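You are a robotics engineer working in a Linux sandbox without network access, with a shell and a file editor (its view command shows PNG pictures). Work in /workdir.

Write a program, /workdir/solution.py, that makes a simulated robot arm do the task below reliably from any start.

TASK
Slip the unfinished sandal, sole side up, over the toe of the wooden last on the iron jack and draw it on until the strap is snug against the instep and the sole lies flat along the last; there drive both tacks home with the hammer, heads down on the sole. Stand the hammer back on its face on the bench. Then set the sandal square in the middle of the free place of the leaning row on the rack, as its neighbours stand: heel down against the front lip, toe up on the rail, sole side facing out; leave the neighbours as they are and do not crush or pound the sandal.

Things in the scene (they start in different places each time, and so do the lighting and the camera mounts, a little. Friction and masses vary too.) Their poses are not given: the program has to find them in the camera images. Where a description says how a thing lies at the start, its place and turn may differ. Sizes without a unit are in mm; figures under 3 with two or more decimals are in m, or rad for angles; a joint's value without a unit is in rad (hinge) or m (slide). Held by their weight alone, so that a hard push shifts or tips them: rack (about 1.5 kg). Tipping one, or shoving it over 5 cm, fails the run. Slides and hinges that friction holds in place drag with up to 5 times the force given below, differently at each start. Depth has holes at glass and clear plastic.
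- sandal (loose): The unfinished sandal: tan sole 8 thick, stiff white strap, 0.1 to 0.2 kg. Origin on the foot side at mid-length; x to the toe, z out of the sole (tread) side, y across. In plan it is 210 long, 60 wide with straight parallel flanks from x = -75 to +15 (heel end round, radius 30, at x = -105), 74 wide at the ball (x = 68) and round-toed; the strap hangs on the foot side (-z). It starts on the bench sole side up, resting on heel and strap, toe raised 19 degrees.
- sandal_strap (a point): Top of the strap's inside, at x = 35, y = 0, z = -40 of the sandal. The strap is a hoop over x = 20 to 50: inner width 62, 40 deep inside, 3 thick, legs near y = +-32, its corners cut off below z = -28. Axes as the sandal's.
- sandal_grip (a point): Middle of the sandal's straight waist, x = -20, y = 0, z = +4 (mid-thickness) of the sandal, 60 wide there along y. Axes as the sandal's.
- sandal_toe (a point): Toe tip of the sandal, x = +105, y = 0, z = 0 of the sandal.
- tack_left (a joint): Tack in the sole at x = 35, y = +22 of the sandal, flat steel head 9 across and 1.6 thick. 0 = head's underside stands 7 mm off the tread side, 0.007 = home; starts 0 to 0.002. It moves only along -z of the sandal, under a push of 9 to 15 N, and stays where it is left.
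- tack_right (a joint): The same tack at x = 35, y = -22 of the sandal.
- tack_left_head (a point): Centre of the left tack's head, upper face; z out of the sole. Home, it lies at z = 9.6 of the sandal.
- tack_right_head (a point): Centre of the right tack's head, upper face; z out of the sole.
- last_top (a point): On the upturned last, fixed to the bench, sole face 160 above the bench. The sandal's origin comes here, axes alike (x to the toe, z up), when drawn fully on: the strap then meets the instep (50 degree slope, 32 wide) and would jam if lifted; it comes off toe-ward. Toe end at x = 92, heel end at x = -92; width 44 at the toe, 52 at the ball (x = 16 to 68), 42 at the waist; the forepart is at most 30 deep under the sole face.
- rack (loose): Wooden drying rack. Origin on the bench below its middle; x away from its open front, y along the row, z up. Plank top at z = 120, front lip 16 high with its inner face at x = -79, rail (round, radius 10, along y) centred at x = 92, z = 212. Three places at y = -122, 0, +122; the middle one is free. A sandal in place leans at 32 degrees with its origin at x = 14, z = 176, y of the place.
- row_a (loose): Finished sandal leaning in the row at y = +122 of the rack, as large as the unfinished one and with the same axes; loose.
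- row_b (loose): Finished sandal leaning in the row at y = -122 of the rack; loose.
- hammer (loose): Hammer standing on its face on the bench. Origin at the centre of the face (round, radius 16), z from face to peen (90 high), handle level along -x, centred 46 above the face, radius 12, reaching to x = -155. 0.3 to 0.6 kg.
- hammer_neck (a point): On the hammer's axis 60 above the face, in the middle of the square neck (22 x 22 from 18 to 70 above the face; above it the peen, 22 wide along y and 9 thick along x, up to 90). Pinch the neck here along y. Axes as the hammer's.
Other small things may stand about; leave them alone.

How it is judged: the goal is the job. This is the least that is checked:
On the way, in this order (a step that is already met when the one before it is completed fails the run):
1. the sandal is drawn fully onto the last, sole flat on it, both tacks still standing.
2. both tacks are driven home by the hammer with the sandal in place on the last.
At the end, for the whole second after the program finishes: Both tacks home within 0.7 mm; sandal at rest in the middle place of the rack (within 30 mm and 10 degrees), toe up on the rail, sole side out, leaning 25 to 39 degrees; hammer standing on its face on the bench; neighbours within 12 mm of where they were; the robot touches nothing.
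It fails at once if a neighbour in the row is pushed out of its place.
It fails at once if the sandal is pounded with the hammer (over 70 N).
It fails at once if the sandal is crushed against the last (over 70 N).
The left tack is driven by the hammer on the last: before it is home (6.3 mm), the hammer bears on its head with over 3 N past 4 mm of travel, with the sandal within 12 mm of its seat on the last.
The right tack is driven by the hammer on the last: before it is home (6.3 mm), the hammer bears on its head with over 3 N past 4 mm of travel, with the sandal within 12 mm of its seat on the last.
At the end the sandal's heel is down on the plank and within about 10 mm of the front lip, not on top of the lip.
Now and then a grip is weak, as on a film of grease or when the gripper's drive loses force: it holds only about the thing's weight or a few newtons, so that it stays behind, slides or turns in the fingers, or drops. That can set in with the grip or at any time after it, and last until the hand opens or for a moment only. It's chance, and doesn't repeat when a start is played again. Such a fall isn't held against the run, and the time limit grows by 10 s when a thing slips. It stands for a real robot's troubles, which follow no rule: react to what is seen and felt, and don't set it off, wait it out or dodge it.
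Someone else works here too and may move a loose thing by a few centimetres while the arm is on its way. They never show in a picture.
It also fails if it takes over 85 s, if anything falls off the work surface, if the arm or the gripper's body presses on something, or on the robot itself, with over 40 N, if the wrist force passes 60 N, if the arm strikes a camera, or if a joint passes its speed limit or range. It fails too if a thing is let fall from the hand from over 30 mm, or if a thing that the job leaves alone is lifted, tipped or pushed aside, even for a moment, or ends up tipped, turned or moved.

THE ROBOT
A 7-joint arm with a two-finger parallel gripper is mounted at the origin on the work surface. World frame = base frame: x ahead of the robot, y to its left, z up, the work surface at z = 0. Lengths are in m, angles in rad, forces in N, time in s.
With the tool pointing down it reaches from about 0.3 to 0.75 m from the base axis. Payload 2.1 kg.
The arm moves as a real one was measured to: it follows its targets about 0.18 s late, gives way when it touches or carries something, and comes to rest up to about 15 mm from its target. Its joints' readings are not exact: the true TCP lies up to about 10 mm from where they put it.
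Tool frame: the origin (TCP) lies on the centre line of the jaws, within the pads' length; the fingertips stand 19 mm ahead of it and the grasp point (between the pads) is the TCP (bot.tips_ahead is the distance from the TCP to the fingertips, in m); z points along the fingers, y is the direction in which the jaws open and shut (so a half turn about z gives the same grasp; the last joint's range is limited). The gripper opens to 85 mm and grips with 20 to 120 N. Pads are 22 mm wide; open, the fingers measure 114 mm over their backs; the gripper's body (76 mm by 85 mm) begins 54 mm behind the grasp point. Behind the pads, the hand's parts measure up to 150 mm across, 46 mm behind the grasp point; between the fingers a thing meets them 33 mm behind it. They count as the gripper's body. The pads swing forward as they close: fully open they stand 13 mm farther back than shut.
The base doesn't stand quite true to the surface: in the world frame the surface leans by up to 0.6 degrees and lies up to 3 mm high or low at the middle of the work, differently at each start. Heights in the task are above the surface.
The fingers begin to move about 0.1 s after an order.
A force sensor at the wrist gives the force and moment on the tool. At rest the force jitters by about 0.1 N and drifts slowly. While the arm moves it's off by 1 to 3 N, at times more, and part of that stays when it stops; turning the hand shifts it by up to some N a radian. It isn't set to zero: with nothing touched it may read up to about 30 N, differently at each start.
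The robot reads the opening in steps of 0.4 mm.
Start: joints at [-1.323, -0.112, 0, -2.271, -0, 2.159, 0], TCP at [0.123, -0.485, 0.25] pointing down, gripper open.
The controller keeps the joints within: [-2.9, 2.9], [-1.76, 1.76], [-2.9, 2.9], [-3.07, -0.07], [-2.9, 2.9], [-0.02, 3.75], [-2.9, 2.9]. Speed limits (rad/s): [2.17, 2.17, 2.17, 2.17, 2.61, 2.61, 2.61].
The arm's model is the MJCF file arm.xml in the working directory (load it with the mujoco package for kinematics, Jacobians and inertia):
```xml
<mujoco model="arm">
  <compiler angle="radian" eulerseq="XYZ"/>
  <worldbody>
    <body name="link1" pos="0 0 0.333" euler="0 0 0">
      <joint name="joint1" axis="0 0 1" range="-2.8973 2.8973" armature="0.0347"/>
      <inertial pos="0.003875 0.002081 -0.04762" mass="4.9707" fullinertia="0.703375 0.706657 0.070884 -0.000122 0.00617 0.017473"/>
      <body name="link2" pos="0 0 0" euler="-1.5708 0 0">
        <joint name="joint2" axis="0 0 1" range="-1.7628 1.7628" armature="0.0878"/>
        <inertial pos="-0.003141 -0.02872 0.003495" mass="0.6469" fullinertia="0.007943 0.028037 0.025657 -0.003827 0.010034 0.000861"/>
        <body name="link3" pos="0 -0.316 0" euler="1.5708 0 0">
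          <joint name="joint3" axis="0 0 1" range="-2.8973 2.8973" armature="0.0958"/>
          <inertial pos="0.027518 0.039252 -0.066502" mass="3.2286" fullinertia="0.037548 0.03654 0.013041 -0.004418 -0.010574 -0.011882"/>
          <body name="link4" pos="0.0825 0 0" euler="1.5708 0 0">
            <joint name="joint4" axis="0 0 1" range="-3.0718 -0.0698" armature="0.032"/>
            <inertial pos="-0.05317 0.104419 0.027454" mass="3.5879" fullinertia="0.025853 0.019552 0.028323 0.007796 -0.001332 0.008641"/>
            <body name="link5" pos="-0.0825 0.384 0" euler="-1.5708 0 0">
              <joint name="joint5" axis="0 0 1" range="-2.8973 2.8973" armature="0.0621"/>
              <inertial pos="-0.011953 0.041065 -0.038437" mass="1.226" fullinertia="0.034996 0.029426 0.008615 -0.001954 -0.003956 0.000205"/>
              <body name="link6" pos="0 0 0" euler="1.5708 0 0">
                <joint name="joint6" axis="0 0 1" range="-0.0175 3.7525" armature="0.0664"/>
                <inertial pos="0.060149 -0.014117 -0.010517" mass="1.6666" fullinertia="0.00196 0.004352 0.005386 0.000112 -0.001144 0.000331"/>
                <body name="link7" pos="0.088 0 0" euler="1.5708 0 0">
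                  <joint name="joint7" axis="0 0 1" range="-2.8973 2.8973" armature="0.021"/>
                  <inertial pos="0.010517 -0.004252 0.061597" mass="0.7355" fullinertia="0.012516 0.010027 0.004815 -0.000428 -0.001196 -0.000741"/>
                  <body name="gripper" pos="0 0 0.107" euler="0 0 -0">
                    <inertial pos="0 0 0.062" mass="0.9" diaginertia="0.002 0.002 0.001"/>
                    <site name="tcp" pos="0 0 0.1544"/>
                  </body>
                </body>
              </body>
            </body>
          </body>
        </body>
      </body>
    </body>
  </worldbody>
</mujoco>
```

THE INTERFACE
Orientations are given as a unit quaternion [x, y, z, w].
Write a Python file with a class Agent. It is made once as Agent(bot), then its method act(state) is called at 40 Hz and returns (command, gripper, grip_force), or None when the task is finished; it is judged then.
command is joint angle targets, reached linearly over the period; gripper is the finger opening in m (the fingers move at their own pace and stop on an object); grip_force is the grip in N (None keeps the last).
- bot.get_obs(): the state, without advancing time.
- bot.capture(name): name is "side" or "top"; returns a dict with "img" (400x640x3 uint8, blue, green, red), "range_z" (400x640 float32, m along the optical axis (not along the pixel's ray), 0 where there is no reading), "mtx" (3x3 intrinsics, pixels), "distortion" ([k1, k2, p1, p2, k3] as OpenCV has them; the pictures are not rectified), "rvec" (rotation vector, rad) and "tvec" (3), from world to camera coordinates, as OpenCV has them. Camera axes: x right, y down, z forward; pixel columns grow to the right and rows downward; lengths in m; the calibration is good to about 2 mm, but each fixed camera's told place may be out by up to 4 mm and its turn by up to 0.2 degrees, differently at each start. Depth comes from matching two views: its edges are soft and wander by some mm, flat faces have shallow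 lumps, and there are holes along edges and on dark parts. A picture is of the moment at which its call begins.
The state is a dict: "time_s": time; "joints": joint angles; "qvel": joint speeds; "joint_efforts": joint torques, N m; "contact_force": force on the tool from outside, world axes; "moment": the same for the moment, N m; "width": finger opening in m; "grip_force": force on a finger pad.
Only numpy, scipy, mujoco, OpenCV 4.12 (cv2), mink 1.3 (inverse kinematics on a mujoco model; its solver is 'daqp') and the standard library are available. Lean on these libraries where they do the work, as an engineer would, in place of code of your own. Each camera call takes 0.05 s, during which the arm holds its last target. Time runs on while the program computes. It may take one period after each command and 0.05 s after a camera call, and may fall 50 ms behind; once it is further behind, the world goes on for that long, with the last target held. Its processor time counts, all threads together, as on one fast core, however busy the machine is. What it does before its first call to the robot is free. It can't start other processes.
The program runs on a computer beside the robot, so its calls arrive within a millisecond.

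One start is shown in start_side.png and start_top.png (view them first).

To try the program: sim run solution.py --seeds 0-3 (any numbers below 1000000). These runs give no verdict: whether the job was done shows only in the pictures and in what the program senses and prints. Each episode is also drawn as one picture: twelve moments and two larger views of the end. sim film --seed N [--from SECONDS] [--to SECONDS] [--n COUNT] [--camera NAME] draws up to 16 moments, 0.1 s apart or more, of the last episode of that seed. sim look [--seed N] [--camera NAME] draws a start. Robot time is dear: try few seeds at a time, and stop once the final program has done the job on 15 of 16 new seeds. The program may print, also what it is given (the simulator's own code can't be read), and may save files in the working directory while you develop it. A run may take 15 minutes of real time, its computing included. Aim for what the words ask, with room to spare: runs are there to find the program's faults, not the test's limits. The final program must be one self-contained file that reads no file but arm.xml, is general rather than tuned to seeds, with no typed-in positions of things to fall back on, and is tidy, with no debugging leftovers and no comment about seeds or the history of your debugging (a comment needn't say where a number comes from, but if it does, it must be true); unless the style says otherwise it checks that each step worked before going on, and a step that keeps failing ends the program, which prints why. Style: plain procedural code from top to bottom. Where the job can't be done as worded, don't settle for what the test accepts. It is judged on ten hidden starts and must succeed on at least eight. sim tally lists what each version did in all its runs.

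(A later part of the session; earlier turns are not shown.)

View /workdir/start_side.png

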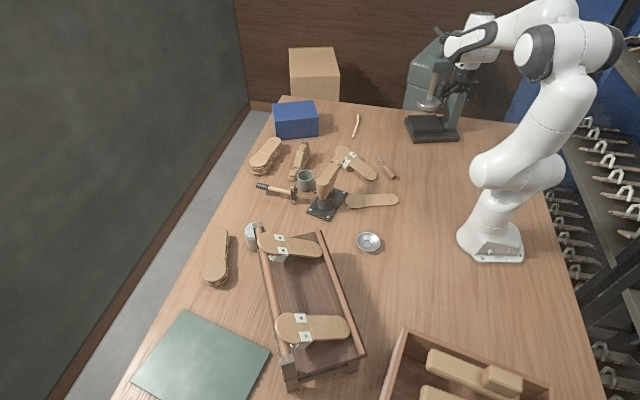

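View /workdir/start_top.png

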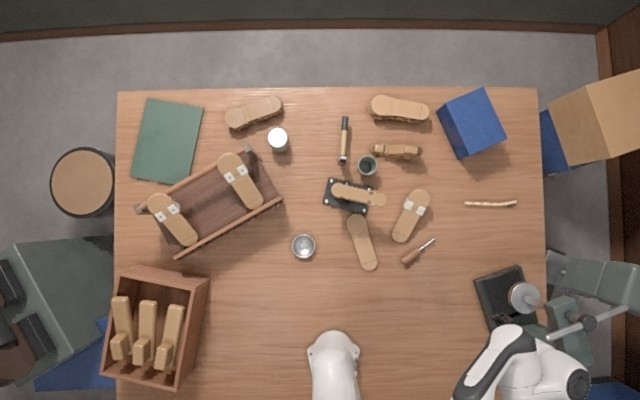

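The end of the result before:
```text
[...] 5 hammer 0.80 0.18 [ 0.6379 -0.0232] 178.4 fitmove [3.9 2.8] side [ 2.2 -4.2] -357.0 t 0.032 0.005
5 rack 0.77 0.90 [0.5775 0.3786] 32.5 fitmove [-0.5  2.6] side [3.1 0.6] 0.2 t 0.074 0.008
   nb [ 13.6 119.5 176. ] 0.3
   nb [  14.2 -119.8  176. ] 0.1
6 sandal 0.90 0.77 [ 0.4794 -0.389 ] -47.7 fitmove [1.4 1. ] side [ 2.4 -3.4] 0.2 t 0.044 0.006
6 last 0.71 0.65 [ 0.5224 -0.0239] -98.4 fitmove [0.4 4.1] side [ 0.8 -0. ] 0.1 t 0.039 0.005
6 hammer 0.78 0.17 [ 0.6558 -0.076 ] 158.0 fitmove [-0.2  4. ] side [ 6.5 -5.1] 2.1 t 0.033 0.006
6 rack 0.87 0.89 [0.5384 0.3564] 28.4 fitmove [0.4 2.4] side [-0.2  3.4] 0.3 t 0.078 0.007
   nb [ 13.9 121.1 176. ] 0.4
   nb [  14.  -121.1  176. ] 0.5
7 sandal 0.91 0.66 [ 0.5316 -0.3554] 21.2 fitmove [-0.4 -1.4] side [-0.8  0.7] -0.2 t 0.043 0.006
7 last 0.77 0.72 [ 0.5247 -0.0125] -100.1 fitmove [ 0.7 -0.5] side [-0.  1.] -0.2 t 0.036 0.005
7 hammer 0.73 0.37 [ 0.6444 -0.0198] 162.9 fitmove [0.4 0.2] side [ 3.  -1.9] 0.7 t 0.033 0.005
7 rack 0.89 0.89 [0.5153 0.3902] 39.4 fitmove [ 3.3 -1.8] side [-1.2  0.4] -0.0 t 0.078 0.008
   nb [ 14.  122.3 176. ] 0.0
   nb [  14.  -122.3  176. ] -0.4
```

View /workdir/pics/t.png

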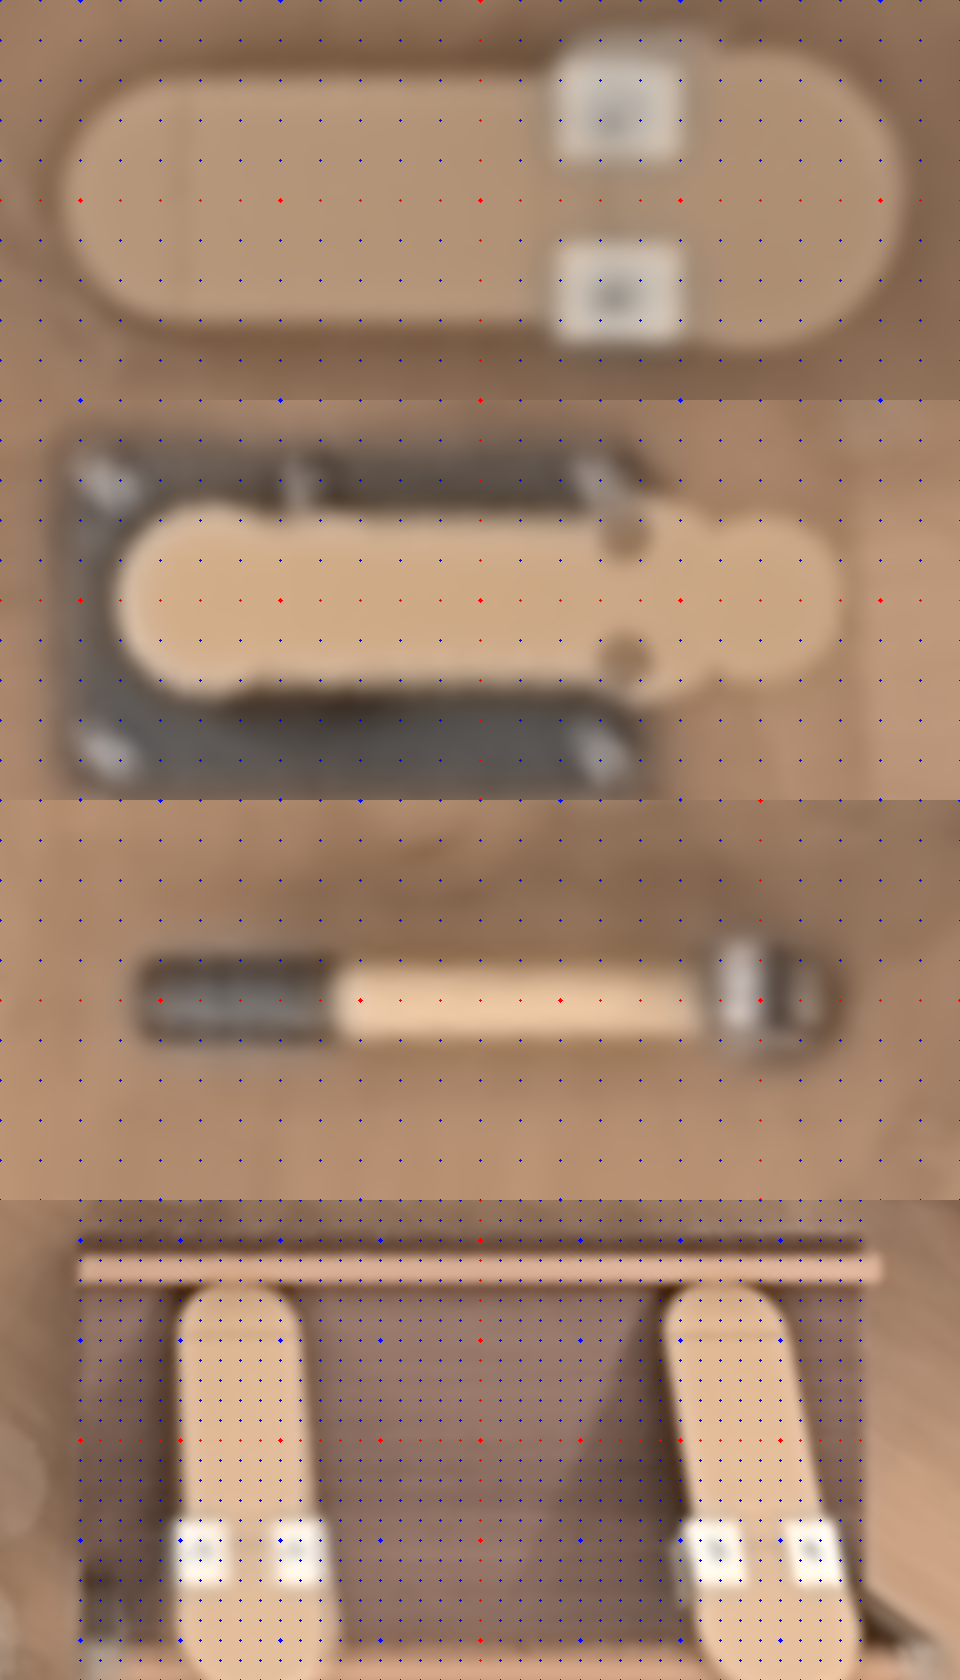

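```bash
cd /workdir; python - <<'E'
s=open('part_shapes.py').read()
a=s.index('def line(');b=s.index('def shape(')
s=s[:a]+'''def line(a, b, count, outward, polarity=0, radius=0):
    """Edge samples: point, outward normal, direction, polarity (inside lighter 1, darker -1, either 0)
    and radius (if not 0, the edge is the outline of a rod round the line)."""
    a, b = np.array(a) / 1000, np.array(b) / 1000
    points = a + (b - a) * (np.arange(count)[:, None] + 0.5) / count
    return np.c_[points, np.tile([*outward, *(b - a), polarity, radius / 1000], (count, 1))]


def arc(centre, radius, first, last, count, polarity=0):
    angle = np.radians(np.linspace(first, last, count))
    normal = np.c_[np.cos(angle), np.sin(angle), np.zeros(count)]
    return np.c_[(centre + normal * radius) / 1000, normal, np.cross(normal, UP), np.tile([polarity, 0], (count, 1))]


def both_sides(*edges):
    edges = np.vstack(edges)
    return np.vstack([edges, edges * ([1, -1, 1] * 3 + [1, 1])])


'''+s[b:]
s=s.replace("s.edges[:, 9]] for","s.edges[:, 9:]] for").replace("arc(-75, 7,","arc((-75, 0, 7),").replace("arc(68, 7,","arc((68, 0, 7),")
a=s.index('LAST = ');b=s.index('SANDAL_AT_REST')
s=s[:a]+'''LAST = shape(
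    np.vstack([arc((-68, 0, 0), 24, 70, 290, 18, 1), arc((70, 0, 0), 22, -80, 80, 12),
               both_sides(line((-52, 21, 0), (20, 21, 0), 14, (0, 1, 0), 1), arc((42, 0, 0), 26, 55, 80, 3),
                          arc((36, 16, 0), 6, 160, 380, 6, -1))]),
    face=grid((-78, -52, -26, 0, 26, 52, 78), (-9, 9), (0,)),
    air=np.vstack([grid((-70, -25, 25, 70), (-38, 38), (0,)), grid((-106, 106), (-8, 8), (0,))]),
    grey=grid((-90, -60, -30, 0), (-38, 38), (-152,)))

HAMMER = shape(
    np.vstack([line((-155, -8, 46), (-155, 8, 46), 5, (-1, 0, 0), -1),
               line((-106, -7, 50), (-106, 7, 50), 5, (1, 0, 0), -1),
               line((-12, -7, 50), (-12, 7, 50), 4, (-1, 0, 0), -1),
               line((0, 0, 22), (0, 0, 68), 6, (1, 0, 0), -1, radius=12),
               both_sides(line((-151, 0, 46), (-110, 0, 46), 8, (0, 1, 0), -1, radius=12),
                          line((-100, 0, 46), (-25, 0, 46), 12, (0, 1, 0), 1, radius=9))]),
    face=np.vstack([grid((-145, -125, -105, -85, -65, -45, -25), (0,), (52,)), grid((-3, 3), (0,), (80,))]),
    air=np.vstack([grid((-140, -95, -50, 0), (-25, 25), (46,)), grid((-172, 32), (0,), (46,))]),
    grey=np.vstack([grid((-146, -132, -118), (0,), (46,)), grid((0,), (0,), (25, 45, 65))]),
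    wood=grid((-90, -70, -50, -30), (0,), (46,)))

'''+s[b:]
a=s.index('RACK = ')
s=s[:a]+'''BARE_RACK = shape(
    np.vstack([line((-79, -80, 136), (-79, 80, 136), 20, (1, 0, 0), 1),
               line((-93, -180, 136), (-93, 180, 136), 20, (-1, 0, 0), 1)]),
    face=np.vstack([grid((-55, -10, 35), (-55, 55), (120,)), grid((92,), (-55, 55), (220,))]))
RACK = assembly((pose(), BARE_RACK), *[(T, SANDAL) for T in NEIGHBOURS])


'''
open('part_shapes.py','w').write(s)
s=open('part_vision.py').read()
s=s.replace("polarity = thing.edges[:, 9:]","polarity = thing.edges[:, 9:10]")
s=s.replace("    offsets = np.arange(-4.5","    u, v = np.array([u, v]) + across.T * thing.edges[:, 10] * view.K[0, 0] / z\n    offsets = np.arange(-4.5")
open('part_vision.py','w').write(s)
s=open('part_head.py').read()
s=s.replace("import mujoco\n","import mink\nimport mujoco\n").replace("from types","from collections import deque\nfrom types")
open('part_head.py','w').write(s)
E
OMP_NUM_THREADS=1 python p1.py | grep -v nb
cat > part_arm.py <<'E'
# ---------------------------------------------------------------- moving

# The arm's own controller: springs and dampers in the joints and at the flange, against dry friction.
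JOINT_SPRING = np.diag([40.0, 30, 50, 25, 35, 25, 10])
JOINT_DAMPER = np.diag([4.0, 6, 5, 5, 3, 2, 1])
FLANGE_SPRING = np.diag([400.0, 400, 400, 15, 15, 15])
FLANGE_DAMPER = np.diag([37.0, 37, 37, 2, 2, 2])
FRICTION = np.array([0.7, 1.1, 0.8, 1.0, 0.75, 0.58, 0.49])
FLANGE_TO_TCP = 0.1544
SOFT_SPRING = 900.0

# "Hand" poses are the TCP's, with z up the fingers, so that pose(x, y, z) points straight down.
TOOL = pose(roll=np.pi)


def make_robot(bot):
    model = mujoco.MjModel.from_xml_path("arm.xml")
    state = bot.get_obs()
    q = np.array(state["joints"])
    r = SimpleNamespace(bot=bot, state=state, model=model, data=mujoco.MjData(model),
                        solver=mink.Configuration(model, q), limits=[mink.ConfigurationLimit(model)],
                        reach=mink.FrameTask("tcp", "site", position_cost=1.0, orientation_cost=0.3),
                        posture=mink.PostureTask(model, cost=[0, 0, 0.002, 0, 0, 0, 0]),
                        plan=deque([q] * 5, maxlen=5), trim=np.zeros(7), forces=deque(maxlen=4),
                        base=np.eye(4), opening=0.085, grip=40.0)
    r.goal = hand(r)
    r.forces.append(np.array(state["contact_force"]))
    return r


def hand(r, joints=None):
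    """The hand's pose in the bench frame, by the joint readings."""
    r.data.qpos[:] = r.state["joints"] if joints is None else joints
    mujoco.mj_kinematics(r.model, r.data)
    T = np.eye(4)
    T[:3, :3], T[:3, 3] = r.data.site_xmat[0].reshape(3, 3), r.data.site_xpos[0]
    return r.base @ T @ TOOL


def force(r, periods=2):
    return np.mean(list(r.forces)[-periods:], axis=0)


def tick(r, goal, soft=None, push=(0, 0, 0)):
    """One period of tracking `goal`, with the arm's lag, damping and friction fed forward.

    Along the directions onto which `soft` projects the hand is a plain spring; in the others its error is
    integrated away. `push` is a further force for the hand to exert."""
    r.goal = goal
    r.reach.set_target(mink.SE3.from_matrix(inv(r.base) @ goal @ TOOL))
    r.posture.set_target(0.97 * r.solver.q)
    for _ in range(2):
        rate = mink.solve_ik(r.solver, [r.reach, r.posture], DT, "daqp", damping=1e-8, limits=r.limits)
        r.solver.integrate_inplace(rate, DT)
    r.plan.append(r.solver.q)
    plan = np.array(r.plan)
    speed = (plan[-1] - plan[-2]) / DT
    acceleration = np.clip((plan[-1] - 2 * plan[-2] + plan[-3]) / DT ** 2, -8, 8)

    q = np.array(r.state["joints"])
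    hand(r)
    mujoco.mj_comPos(r.model, r.data)
    mujoco.mj_crb(r.model, r.data)
    J, flange, inertial = np.zeros((6, 7)), np.zeros((6, 7)), np.zeros(7)
    mujoco.mj_jacSite(r.model, r.data, J[:3], J[3:], 0)
    mujoco.mj_jac(r.model, r.data, flange[:3], flange[3:], r.data.xpos[-1], r.model.nbody - 1)
    mujoco.mj_mulM(r.model, r.data, inertial, acceleration)
    spring = JOINT_SPRING + flange.T @ FLANGE_SPRING @ flange
    damper = JOINT_DAMPER + flange.T @ FLANGE_DAMPER @ flange

    error = 0.7 * plan[0] + 0.3 * plan[1] - q
    give = np.zeros(3) if soft is None else soft @ J[:3] @ error
    given = np.linalg.pinv(J)[:, :3] @ give
    error -= given
    r.trim += DT * (KI * spring @ np.clip(error, -0.01, 0.01) + KS * FRICTION * dead(error))
    r.trim = np.clip(r.trim, -6 * FRICTION, 6 * FRICTION)
    torque = (inertial + damper @ speed + KF * FRICTION * np.tanh(speed / 0.01) + r.trim + KP * spring @ error
              + J[:3].T @ (SOFT_SPRING * give + push))
    command = plan[-2] - given + np.linalg.solve(spring, torque)
    r.state = yield command, r.opening, r.grip
    r.forces.append(np.array(r.state["contact_force"]))

KI,KS,KF,KP,E0=3.,4.,.9,.3,.002
def dead(e): return np.tanh(e/E0)

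def coordinates(T):
    """x, y, z, yaw, lean and roll, the yaw on the turn that the last joint can follow."""
    bearing = np.arctan2(T[1, 3], T[0, 3])
    yaw = bearing + (yaw_of(T) - bearing + np.pi) % (2 * np.pi) - np.pi
    return np.r_[T[:3, 3], yaw, lean_of(T), np.arctan2(T[2, 1], T[2, 2])]


def path(start, goals, speed):
    """A pose a period through the goals, on smooth straight legs that overlap a little."""
    points = np.array([coordinates(T) for T in (start, *goals)])
    legs = np.diff(points, axis=0)
    lengths = np.linalg.norm(legs[:, :3], axis=1)
    swings = np.diff(np.arctan2(points[:, 1], points[:, 0]))
    turns = np.max(abs(np.c_[legs[:, 3:], legs[:, 3] - swings]), axis=1)
    times = np.max([lengths / speed, np.sqrt(lengths / 0.25), turns / 1.1, np.sqrt(turns / 1.2)], axis=0) + 0.1
    begins = np.r_[0, np.cumsum(times[:-1] - 0.45 * np.minimum(times[:-1], times[1:]))]
    for t in np.arange(DT, begins[-1] + times[-1] + DT, DT):
        s = np.clip((t - begins) / times, 0, 1)
        yield pose(*(points[0] + (s ** 3 * (10 - 15 * s + 6 * s * s)) @ legs))


def move(r, *goals, speed=0.35, soft=None):
    for goal in path(r.goal, goals, speed):
        yield from tick(r, goal, soft)


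def hold(r, seconds, soft=None, push=(0, 0, 0)):
    for _ in range(round(seconds / DT)):
        yield from tick(r, r.goal, soft, push)


E
cat > ctl.py <<'E'
import time,itertools
from lib import plot
for f in('head','arm'): exec(open(f'part_{f}.py').read())
np.set_printoptions(precision=2,suppress=True,linewidth=160)
class Sim:
    def __init__(s,seed):
        g=np.random.default_rng(seed);s.g=g
        s.m=mujoco.MjModel.from_xml_path('arm.xml');s.m.opt.timestep=.0025;s.m.opt.integrator=3;s.m.dof_frictionloss[:]=FRICTION*g.uniform(.7,1.3,7);s.m.dof_damping[:]=.1;s.m.dof_solref[:]=[.005,1];s.m.dof_solimp[:,:2]=.99;s.m.opt.noslip_iterations=3
        s.d=mujoco.MjData(s.m);s.d.qpos[:]=[-1.323,-.112,0,-2.271,0,2.159,0];mujoco.mj_forward(s.m,s.d);s.bias=g.uniform(-1,1,7)*[.3,1,.4,1,.1,.15,.02]
        s.last=s.d.qpos.copy();s.buf=deque([s.last]*27);s.F=np.zeros(3);s.load=0
    def get_obs(s): return dict(joints=s.d.qpos.copy(),qvel=s.d.qvel.copy(),contact_force=s.F,time_s=s.d.time)
    def step(s,c):
        for i in range(10):
            s.buf.append(s.last+(c-s.last)*(i+1)/10);qd=s.buf.popleft();J=np.zeros((6,7));mujoco.mj_jacBody(s.m,s.d,J[:3],J[3:],8)
            s.d.qfrc_applied[:]=(JOINT_SPRING+J.T@FLANGE_SPRING@J)@(qd-s.d.qpos)-(JOINT_DAMPER+J.T@FLANGE_DAMPER@J)@s.d.qvel+s.d.qfrc_bias+s.bias-J[2]*s.load
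            mujoco.mj_step(s.m,s.d)
        s.last=c;return s.get_obs()
def test(seed,pl=False):
    sim=Sim(seed);r=make_robot(sim);ends=[];L=[]
    def job():
        for gs,sp in(([pose(.12,-.38,.25,-1.3),pose(.45,-.3,.15,-.4,.33)],.35),([pose(.47,-.31,.04,-.4,.33)],.1),([pose(.47,-.31,.22,-.4,.33),pose(.5,-.2,.18,-1.6)],.35),([pose(.505,-.2,.165,-1.6)],.1),([pose(.505,-.07,.165,-1.6)],.06),([pose(.505,-.07,.25,-1.6),pose(.65,-.02,.2,0)],.35),([pose(.65,-.02,.07,0)],.1),([pose(.65,-.02,.27,0),pose(.5,-.1,.25,0)],.35),([pose(.5,-.1,.22,0)],.02)):
            yield from move(r,*gs,speed=sp);yield from hold(r,.3);ends.append(gap(hand(r),r.goal));yield from hold(r,.4);ends.append(gap(hand(r),r.goal))
    g=job();c=next(g);G=[r.goal]*4
    try:
        while 1:
            st=sim.step(c[0]);G.append(r.goal);H=hand(r,st['joints']);L.append(np.r_[st['time_s'],(H-.7*G[-4]-.3*G[-3]*1-0)[:3,3]*0+ (H-hand(r,.7*r.plan[1]+.3*r.plan[2]))[:3,3],rotvec_of(H[:3,:3]@hand(r,.7*r.plan[1]+.3*r.plan[2])[:3,:3].T),st['qvel']]);c=g.send(st)
    except StopIteration: pass
    L=np.array(L)
    if pl: plot([('e',L[:,0],L[:,1:4]*1e3),('r',L[:,0],L[:,4:7]*57.3),('v',L[:,0],L[:,7:])],'pics/t.png',H=300)
    e=np.array(ends)*[1e3,57.3];return np.r_[e[::2].mean(0),e[::2].max(0),e[1::2].mean(0),np.sqrt((L[:,1:4]**2).sum(1).mean())*1e3,np.abs(L[:,1:4]).max()*1e3]
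if __name__=='__main__':
  for KI,KS,KF,KP,E0 in[(3,4,.9,.3,.002),(3,0,.9,.3,.002),(1.5,4,.9,.3,.002),(1.5,8,.9,.3,.002),(3,4,.9,.0,.002),(3,4,.9,.7,.002),(1.5,4,.7,.5,.001),(1.5,2,1,.5,.001),(1.5,4,1,.5,.004)]:
    print(KI,KS,KF,KP,E0,np.mean([test(s) for s in range(3)],0))
  KI,KS,KF,KP,E0=1.5,4.,.9,.3,.002;test(0,True)
E
time OMP_NUM_THREADS=1 python ctl.py
```

View /workdir/pics/t.png

```text
0 sandal 0.85 0.75 [ 0.4922 -0.3179] -36.6 fitmove [-1.8  2.1] side [ 3.4 -4.9] -0.5 t 0.083 0.017
0 last 0.92 0.63 [ 0.4839 -0.0808] -71.6 fitmove [-0.1 -0.8] side [ 3.9 -6. ] -0.6 t 0.072 0.013
0 hammer 0.78 0.29 [ 0.6638 -0.0478] -171.0 fitmove [-0.2  0.2] side [ 3.3 -6.3] 0.3 t 0.067 0.013
0 rack 0.89 0.87 [0.5133 0.3828] 33.6 fitmove [-0.7  0.8] side [ 3. -4.] -0.0 t 0.162 0.021
1 sandal 0.91 0.66 [ 0.5396 -0.3168] -9.0 fitmove [1.6 3.2] side [-0.5 -2.1] -0.0 t 0.077 0.015
1 last 0.82 0.70 [ 0.503  -0.0564] -98.1 fitmove [-1.   3.6] side [0.2 1.5] 0.7 t 0.074 0.013
1 hammer 0.76 0.41 [0.6245 0.004 ] -169.6 fitmove [-1.5 -0. ] side [0.9 1.2] -0.1 t 0.064 0.011
1 rack 0.89 0.86 [0.5072 0.3146] 39.4 fitmove [1.2 2.6] side [-0.4  2.3] 0.1 t 0.159 0.021
2 sandal 0.90 0.71 [ 0.5382 -0.3561] -15.9 fitmove [-1.8 -2.1] side [-5.3  1.2] 0.2 t 0.077 0.012
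2 last 0.83 0.57 [ 0.4979 -0.0662] -109.0 fitmove [-2.1 -2.2] side [-6.8  1.6] -0.0 t 0.068 0.012
2 hammer 0.84 0.39 [ 0.5935 -0.0639] -170.1 fitmove [-0.5  4.1] side [-6.  -3.1] 2.3 t 0.061 0.011
2 rack 0.90 0.87 [0.5752 0.3231] 38.0 fitmove [-0.8  1.1] side [-7.4  3.1] -0.0 t 0.159 0.012
3 sandal 0.89 0.77 [ 0.4139 -0.3048] 5.9 fitmove [ 1.9 -0.8] side [0.9 0.5] -0.6 t 0.085 0.014
3 last 0.82 0.78 [ 0.5171 -0.029 ] -89.4 fitmove [-0.9 -9. ] side [1.9 1.2] 0.0 t 0.066 0.012
3 hammer 0.83 0.48 [ 0.6639 -0.0106] -166.2 fitmove [-2.1  1.4] side [ 1.9 -1. ] 1.2 t 0.057 0.012
3 rack 0.90 0.86 [0.5375 0.3399] 40.3 fitmove [-0.5 -0.1] side [0.4 2. ] -0.1 t 0.145 0.019
4 sandal 0.77 0.46 [ 0.5704 -0.2753] -11.6 fitmove [-1.6  0.7] side [-1.9 -1.3] -0.1 t 0.084 0.013
4 last 0.79 0.59 [ 0.5727 -0.1231] -106.5 fitmove [-3.3 -1.1] side [-1.3 -2. ] 1.0 t 0.069 0.011
4 hammer 0.86 0.28 [0.6636 0.0138] 171.6 fitmove [-2.4 -4.2] side [-5.4 -3.9] 1.2 t 0.062 0.011
4 rack 0.79 0.87 [0.5005 0.3353] 30.4 fitmove [-1.5  1.3] side [-2.8 -4.9] 0.3 t 0.142 0.019
5 sandal 0.84 0.66 [ 0.5026 -0.3293] -25.4 fitmove [-3.4  2.7] side [-0.2  2.9] -0.8 t 0.045 0.007
5 last 0.75 0.69 [ 0.5094 -0.0993] -94.9 fitmove [-2.6  0.7] side [-0.1  3.9] -0.3 t 0.039 0.006
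5 hammer 0.79 0.20 [ 0.6378 -0.0254] 179.3 fitmove [ 3.8 -1.4] side [1.8 0.1] -358.6 t 0.035 0.006
5 rack 0.77 0.90 [0.5775 0.3785] 32.6 fitmove [-0.5  2.5] side [3.3 0.7] 0.1 t 0.092 0.010
6 sandal 0.90 0.77 [ 0.4794 -0.389 ] -47.7 fitmove [1.4 1. ] side [ 2.4 -3.4] 0.2 t 0.046 0.007
6 last 0.71 0.66 [ 0.5225 -0.0241] -98.3 fitmove [0.5 3.9] side [1.  0.1] 0.3 t 0.041 0.006
6 hammer 0.82 0.26 [ 0.657  -0.0754] 157.7 fitmove [-1.   4.6] side [ 1.8 -4.1] 2.2 t 0.034 0.006
6 rack 0.87 0.89 [0.5387 0.3566] 28.5 fitmove [0.7 2.6] side [-0.3  3.3] 0.3 t 0.089 0.010
7 sandal 0.91 0.66 [ 0.5316 -0.3554] 21.2 fitmove [-0.4 -1.4] side [-0.8  0.7] -0.2 t 0.083 0.014
7 last 0.77 0.72 [ 0.5244 -0.0121] -100.6 fitmove [ 0.4 -0.1] side [-0.2  0.6] -0.2 t 0.074 0.012
7 hammer 0.75 0.36 [ 0.6456 -0.0201] 162.9 fitmove [1.6 3.9] side [-2.6 -1.7] 1.6 t 0.064 0.013
7 rack 0.89 0.89 [0.5151 0.39  ] 39.4 fitmove [ 3.1 -2. ] side [-0.6  0.7] 0.0 t 0.165 0.020
3 4 0.9 0.3 0.002 [3.77 0.52 7.29 0.96 3.67 0.51 4.72 9.43]
3 0 0.9 0.3 0.002 [2.   0.49 5.14 1.08 1.6  0.39 2.91 6.52]
1.5 4 0.9 0.3 0.002 [2.95 0.55 5.77 1.02 3.2  0.42 4.28 8.21]
1.5 8 0.9 0.3 0.002 [ 6.21  0.87  9.97  1.33  5.95  0.88  6.64 11.88]
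3 4 0.9 0.0 0.002 [ 5.32  0.93  8.07  1.57  5.6   0.73  6.07 11.42]
3 4 0.9 0.7 0.002 [3.38 0.37 5.11 0.65 3.24 0.37 4.31 9.3 ]
1.5 4 0.7 0.5 0.001 [3.36 0.45 5.41 0.82 2.92 0.42 4.03 8.52]
1.5 2 1 0.5 0.001 [2.21 0.48 4.29 1.07 1.53 0.27 2.75 5.84]
1.5 4 1 0.5 0.004 [2.89 0.34 5.63 0.58 2.61 0.3  3.53 6.7 ]

real	0m57.451s
user	0m57.294s
sys	0m0.140s
```

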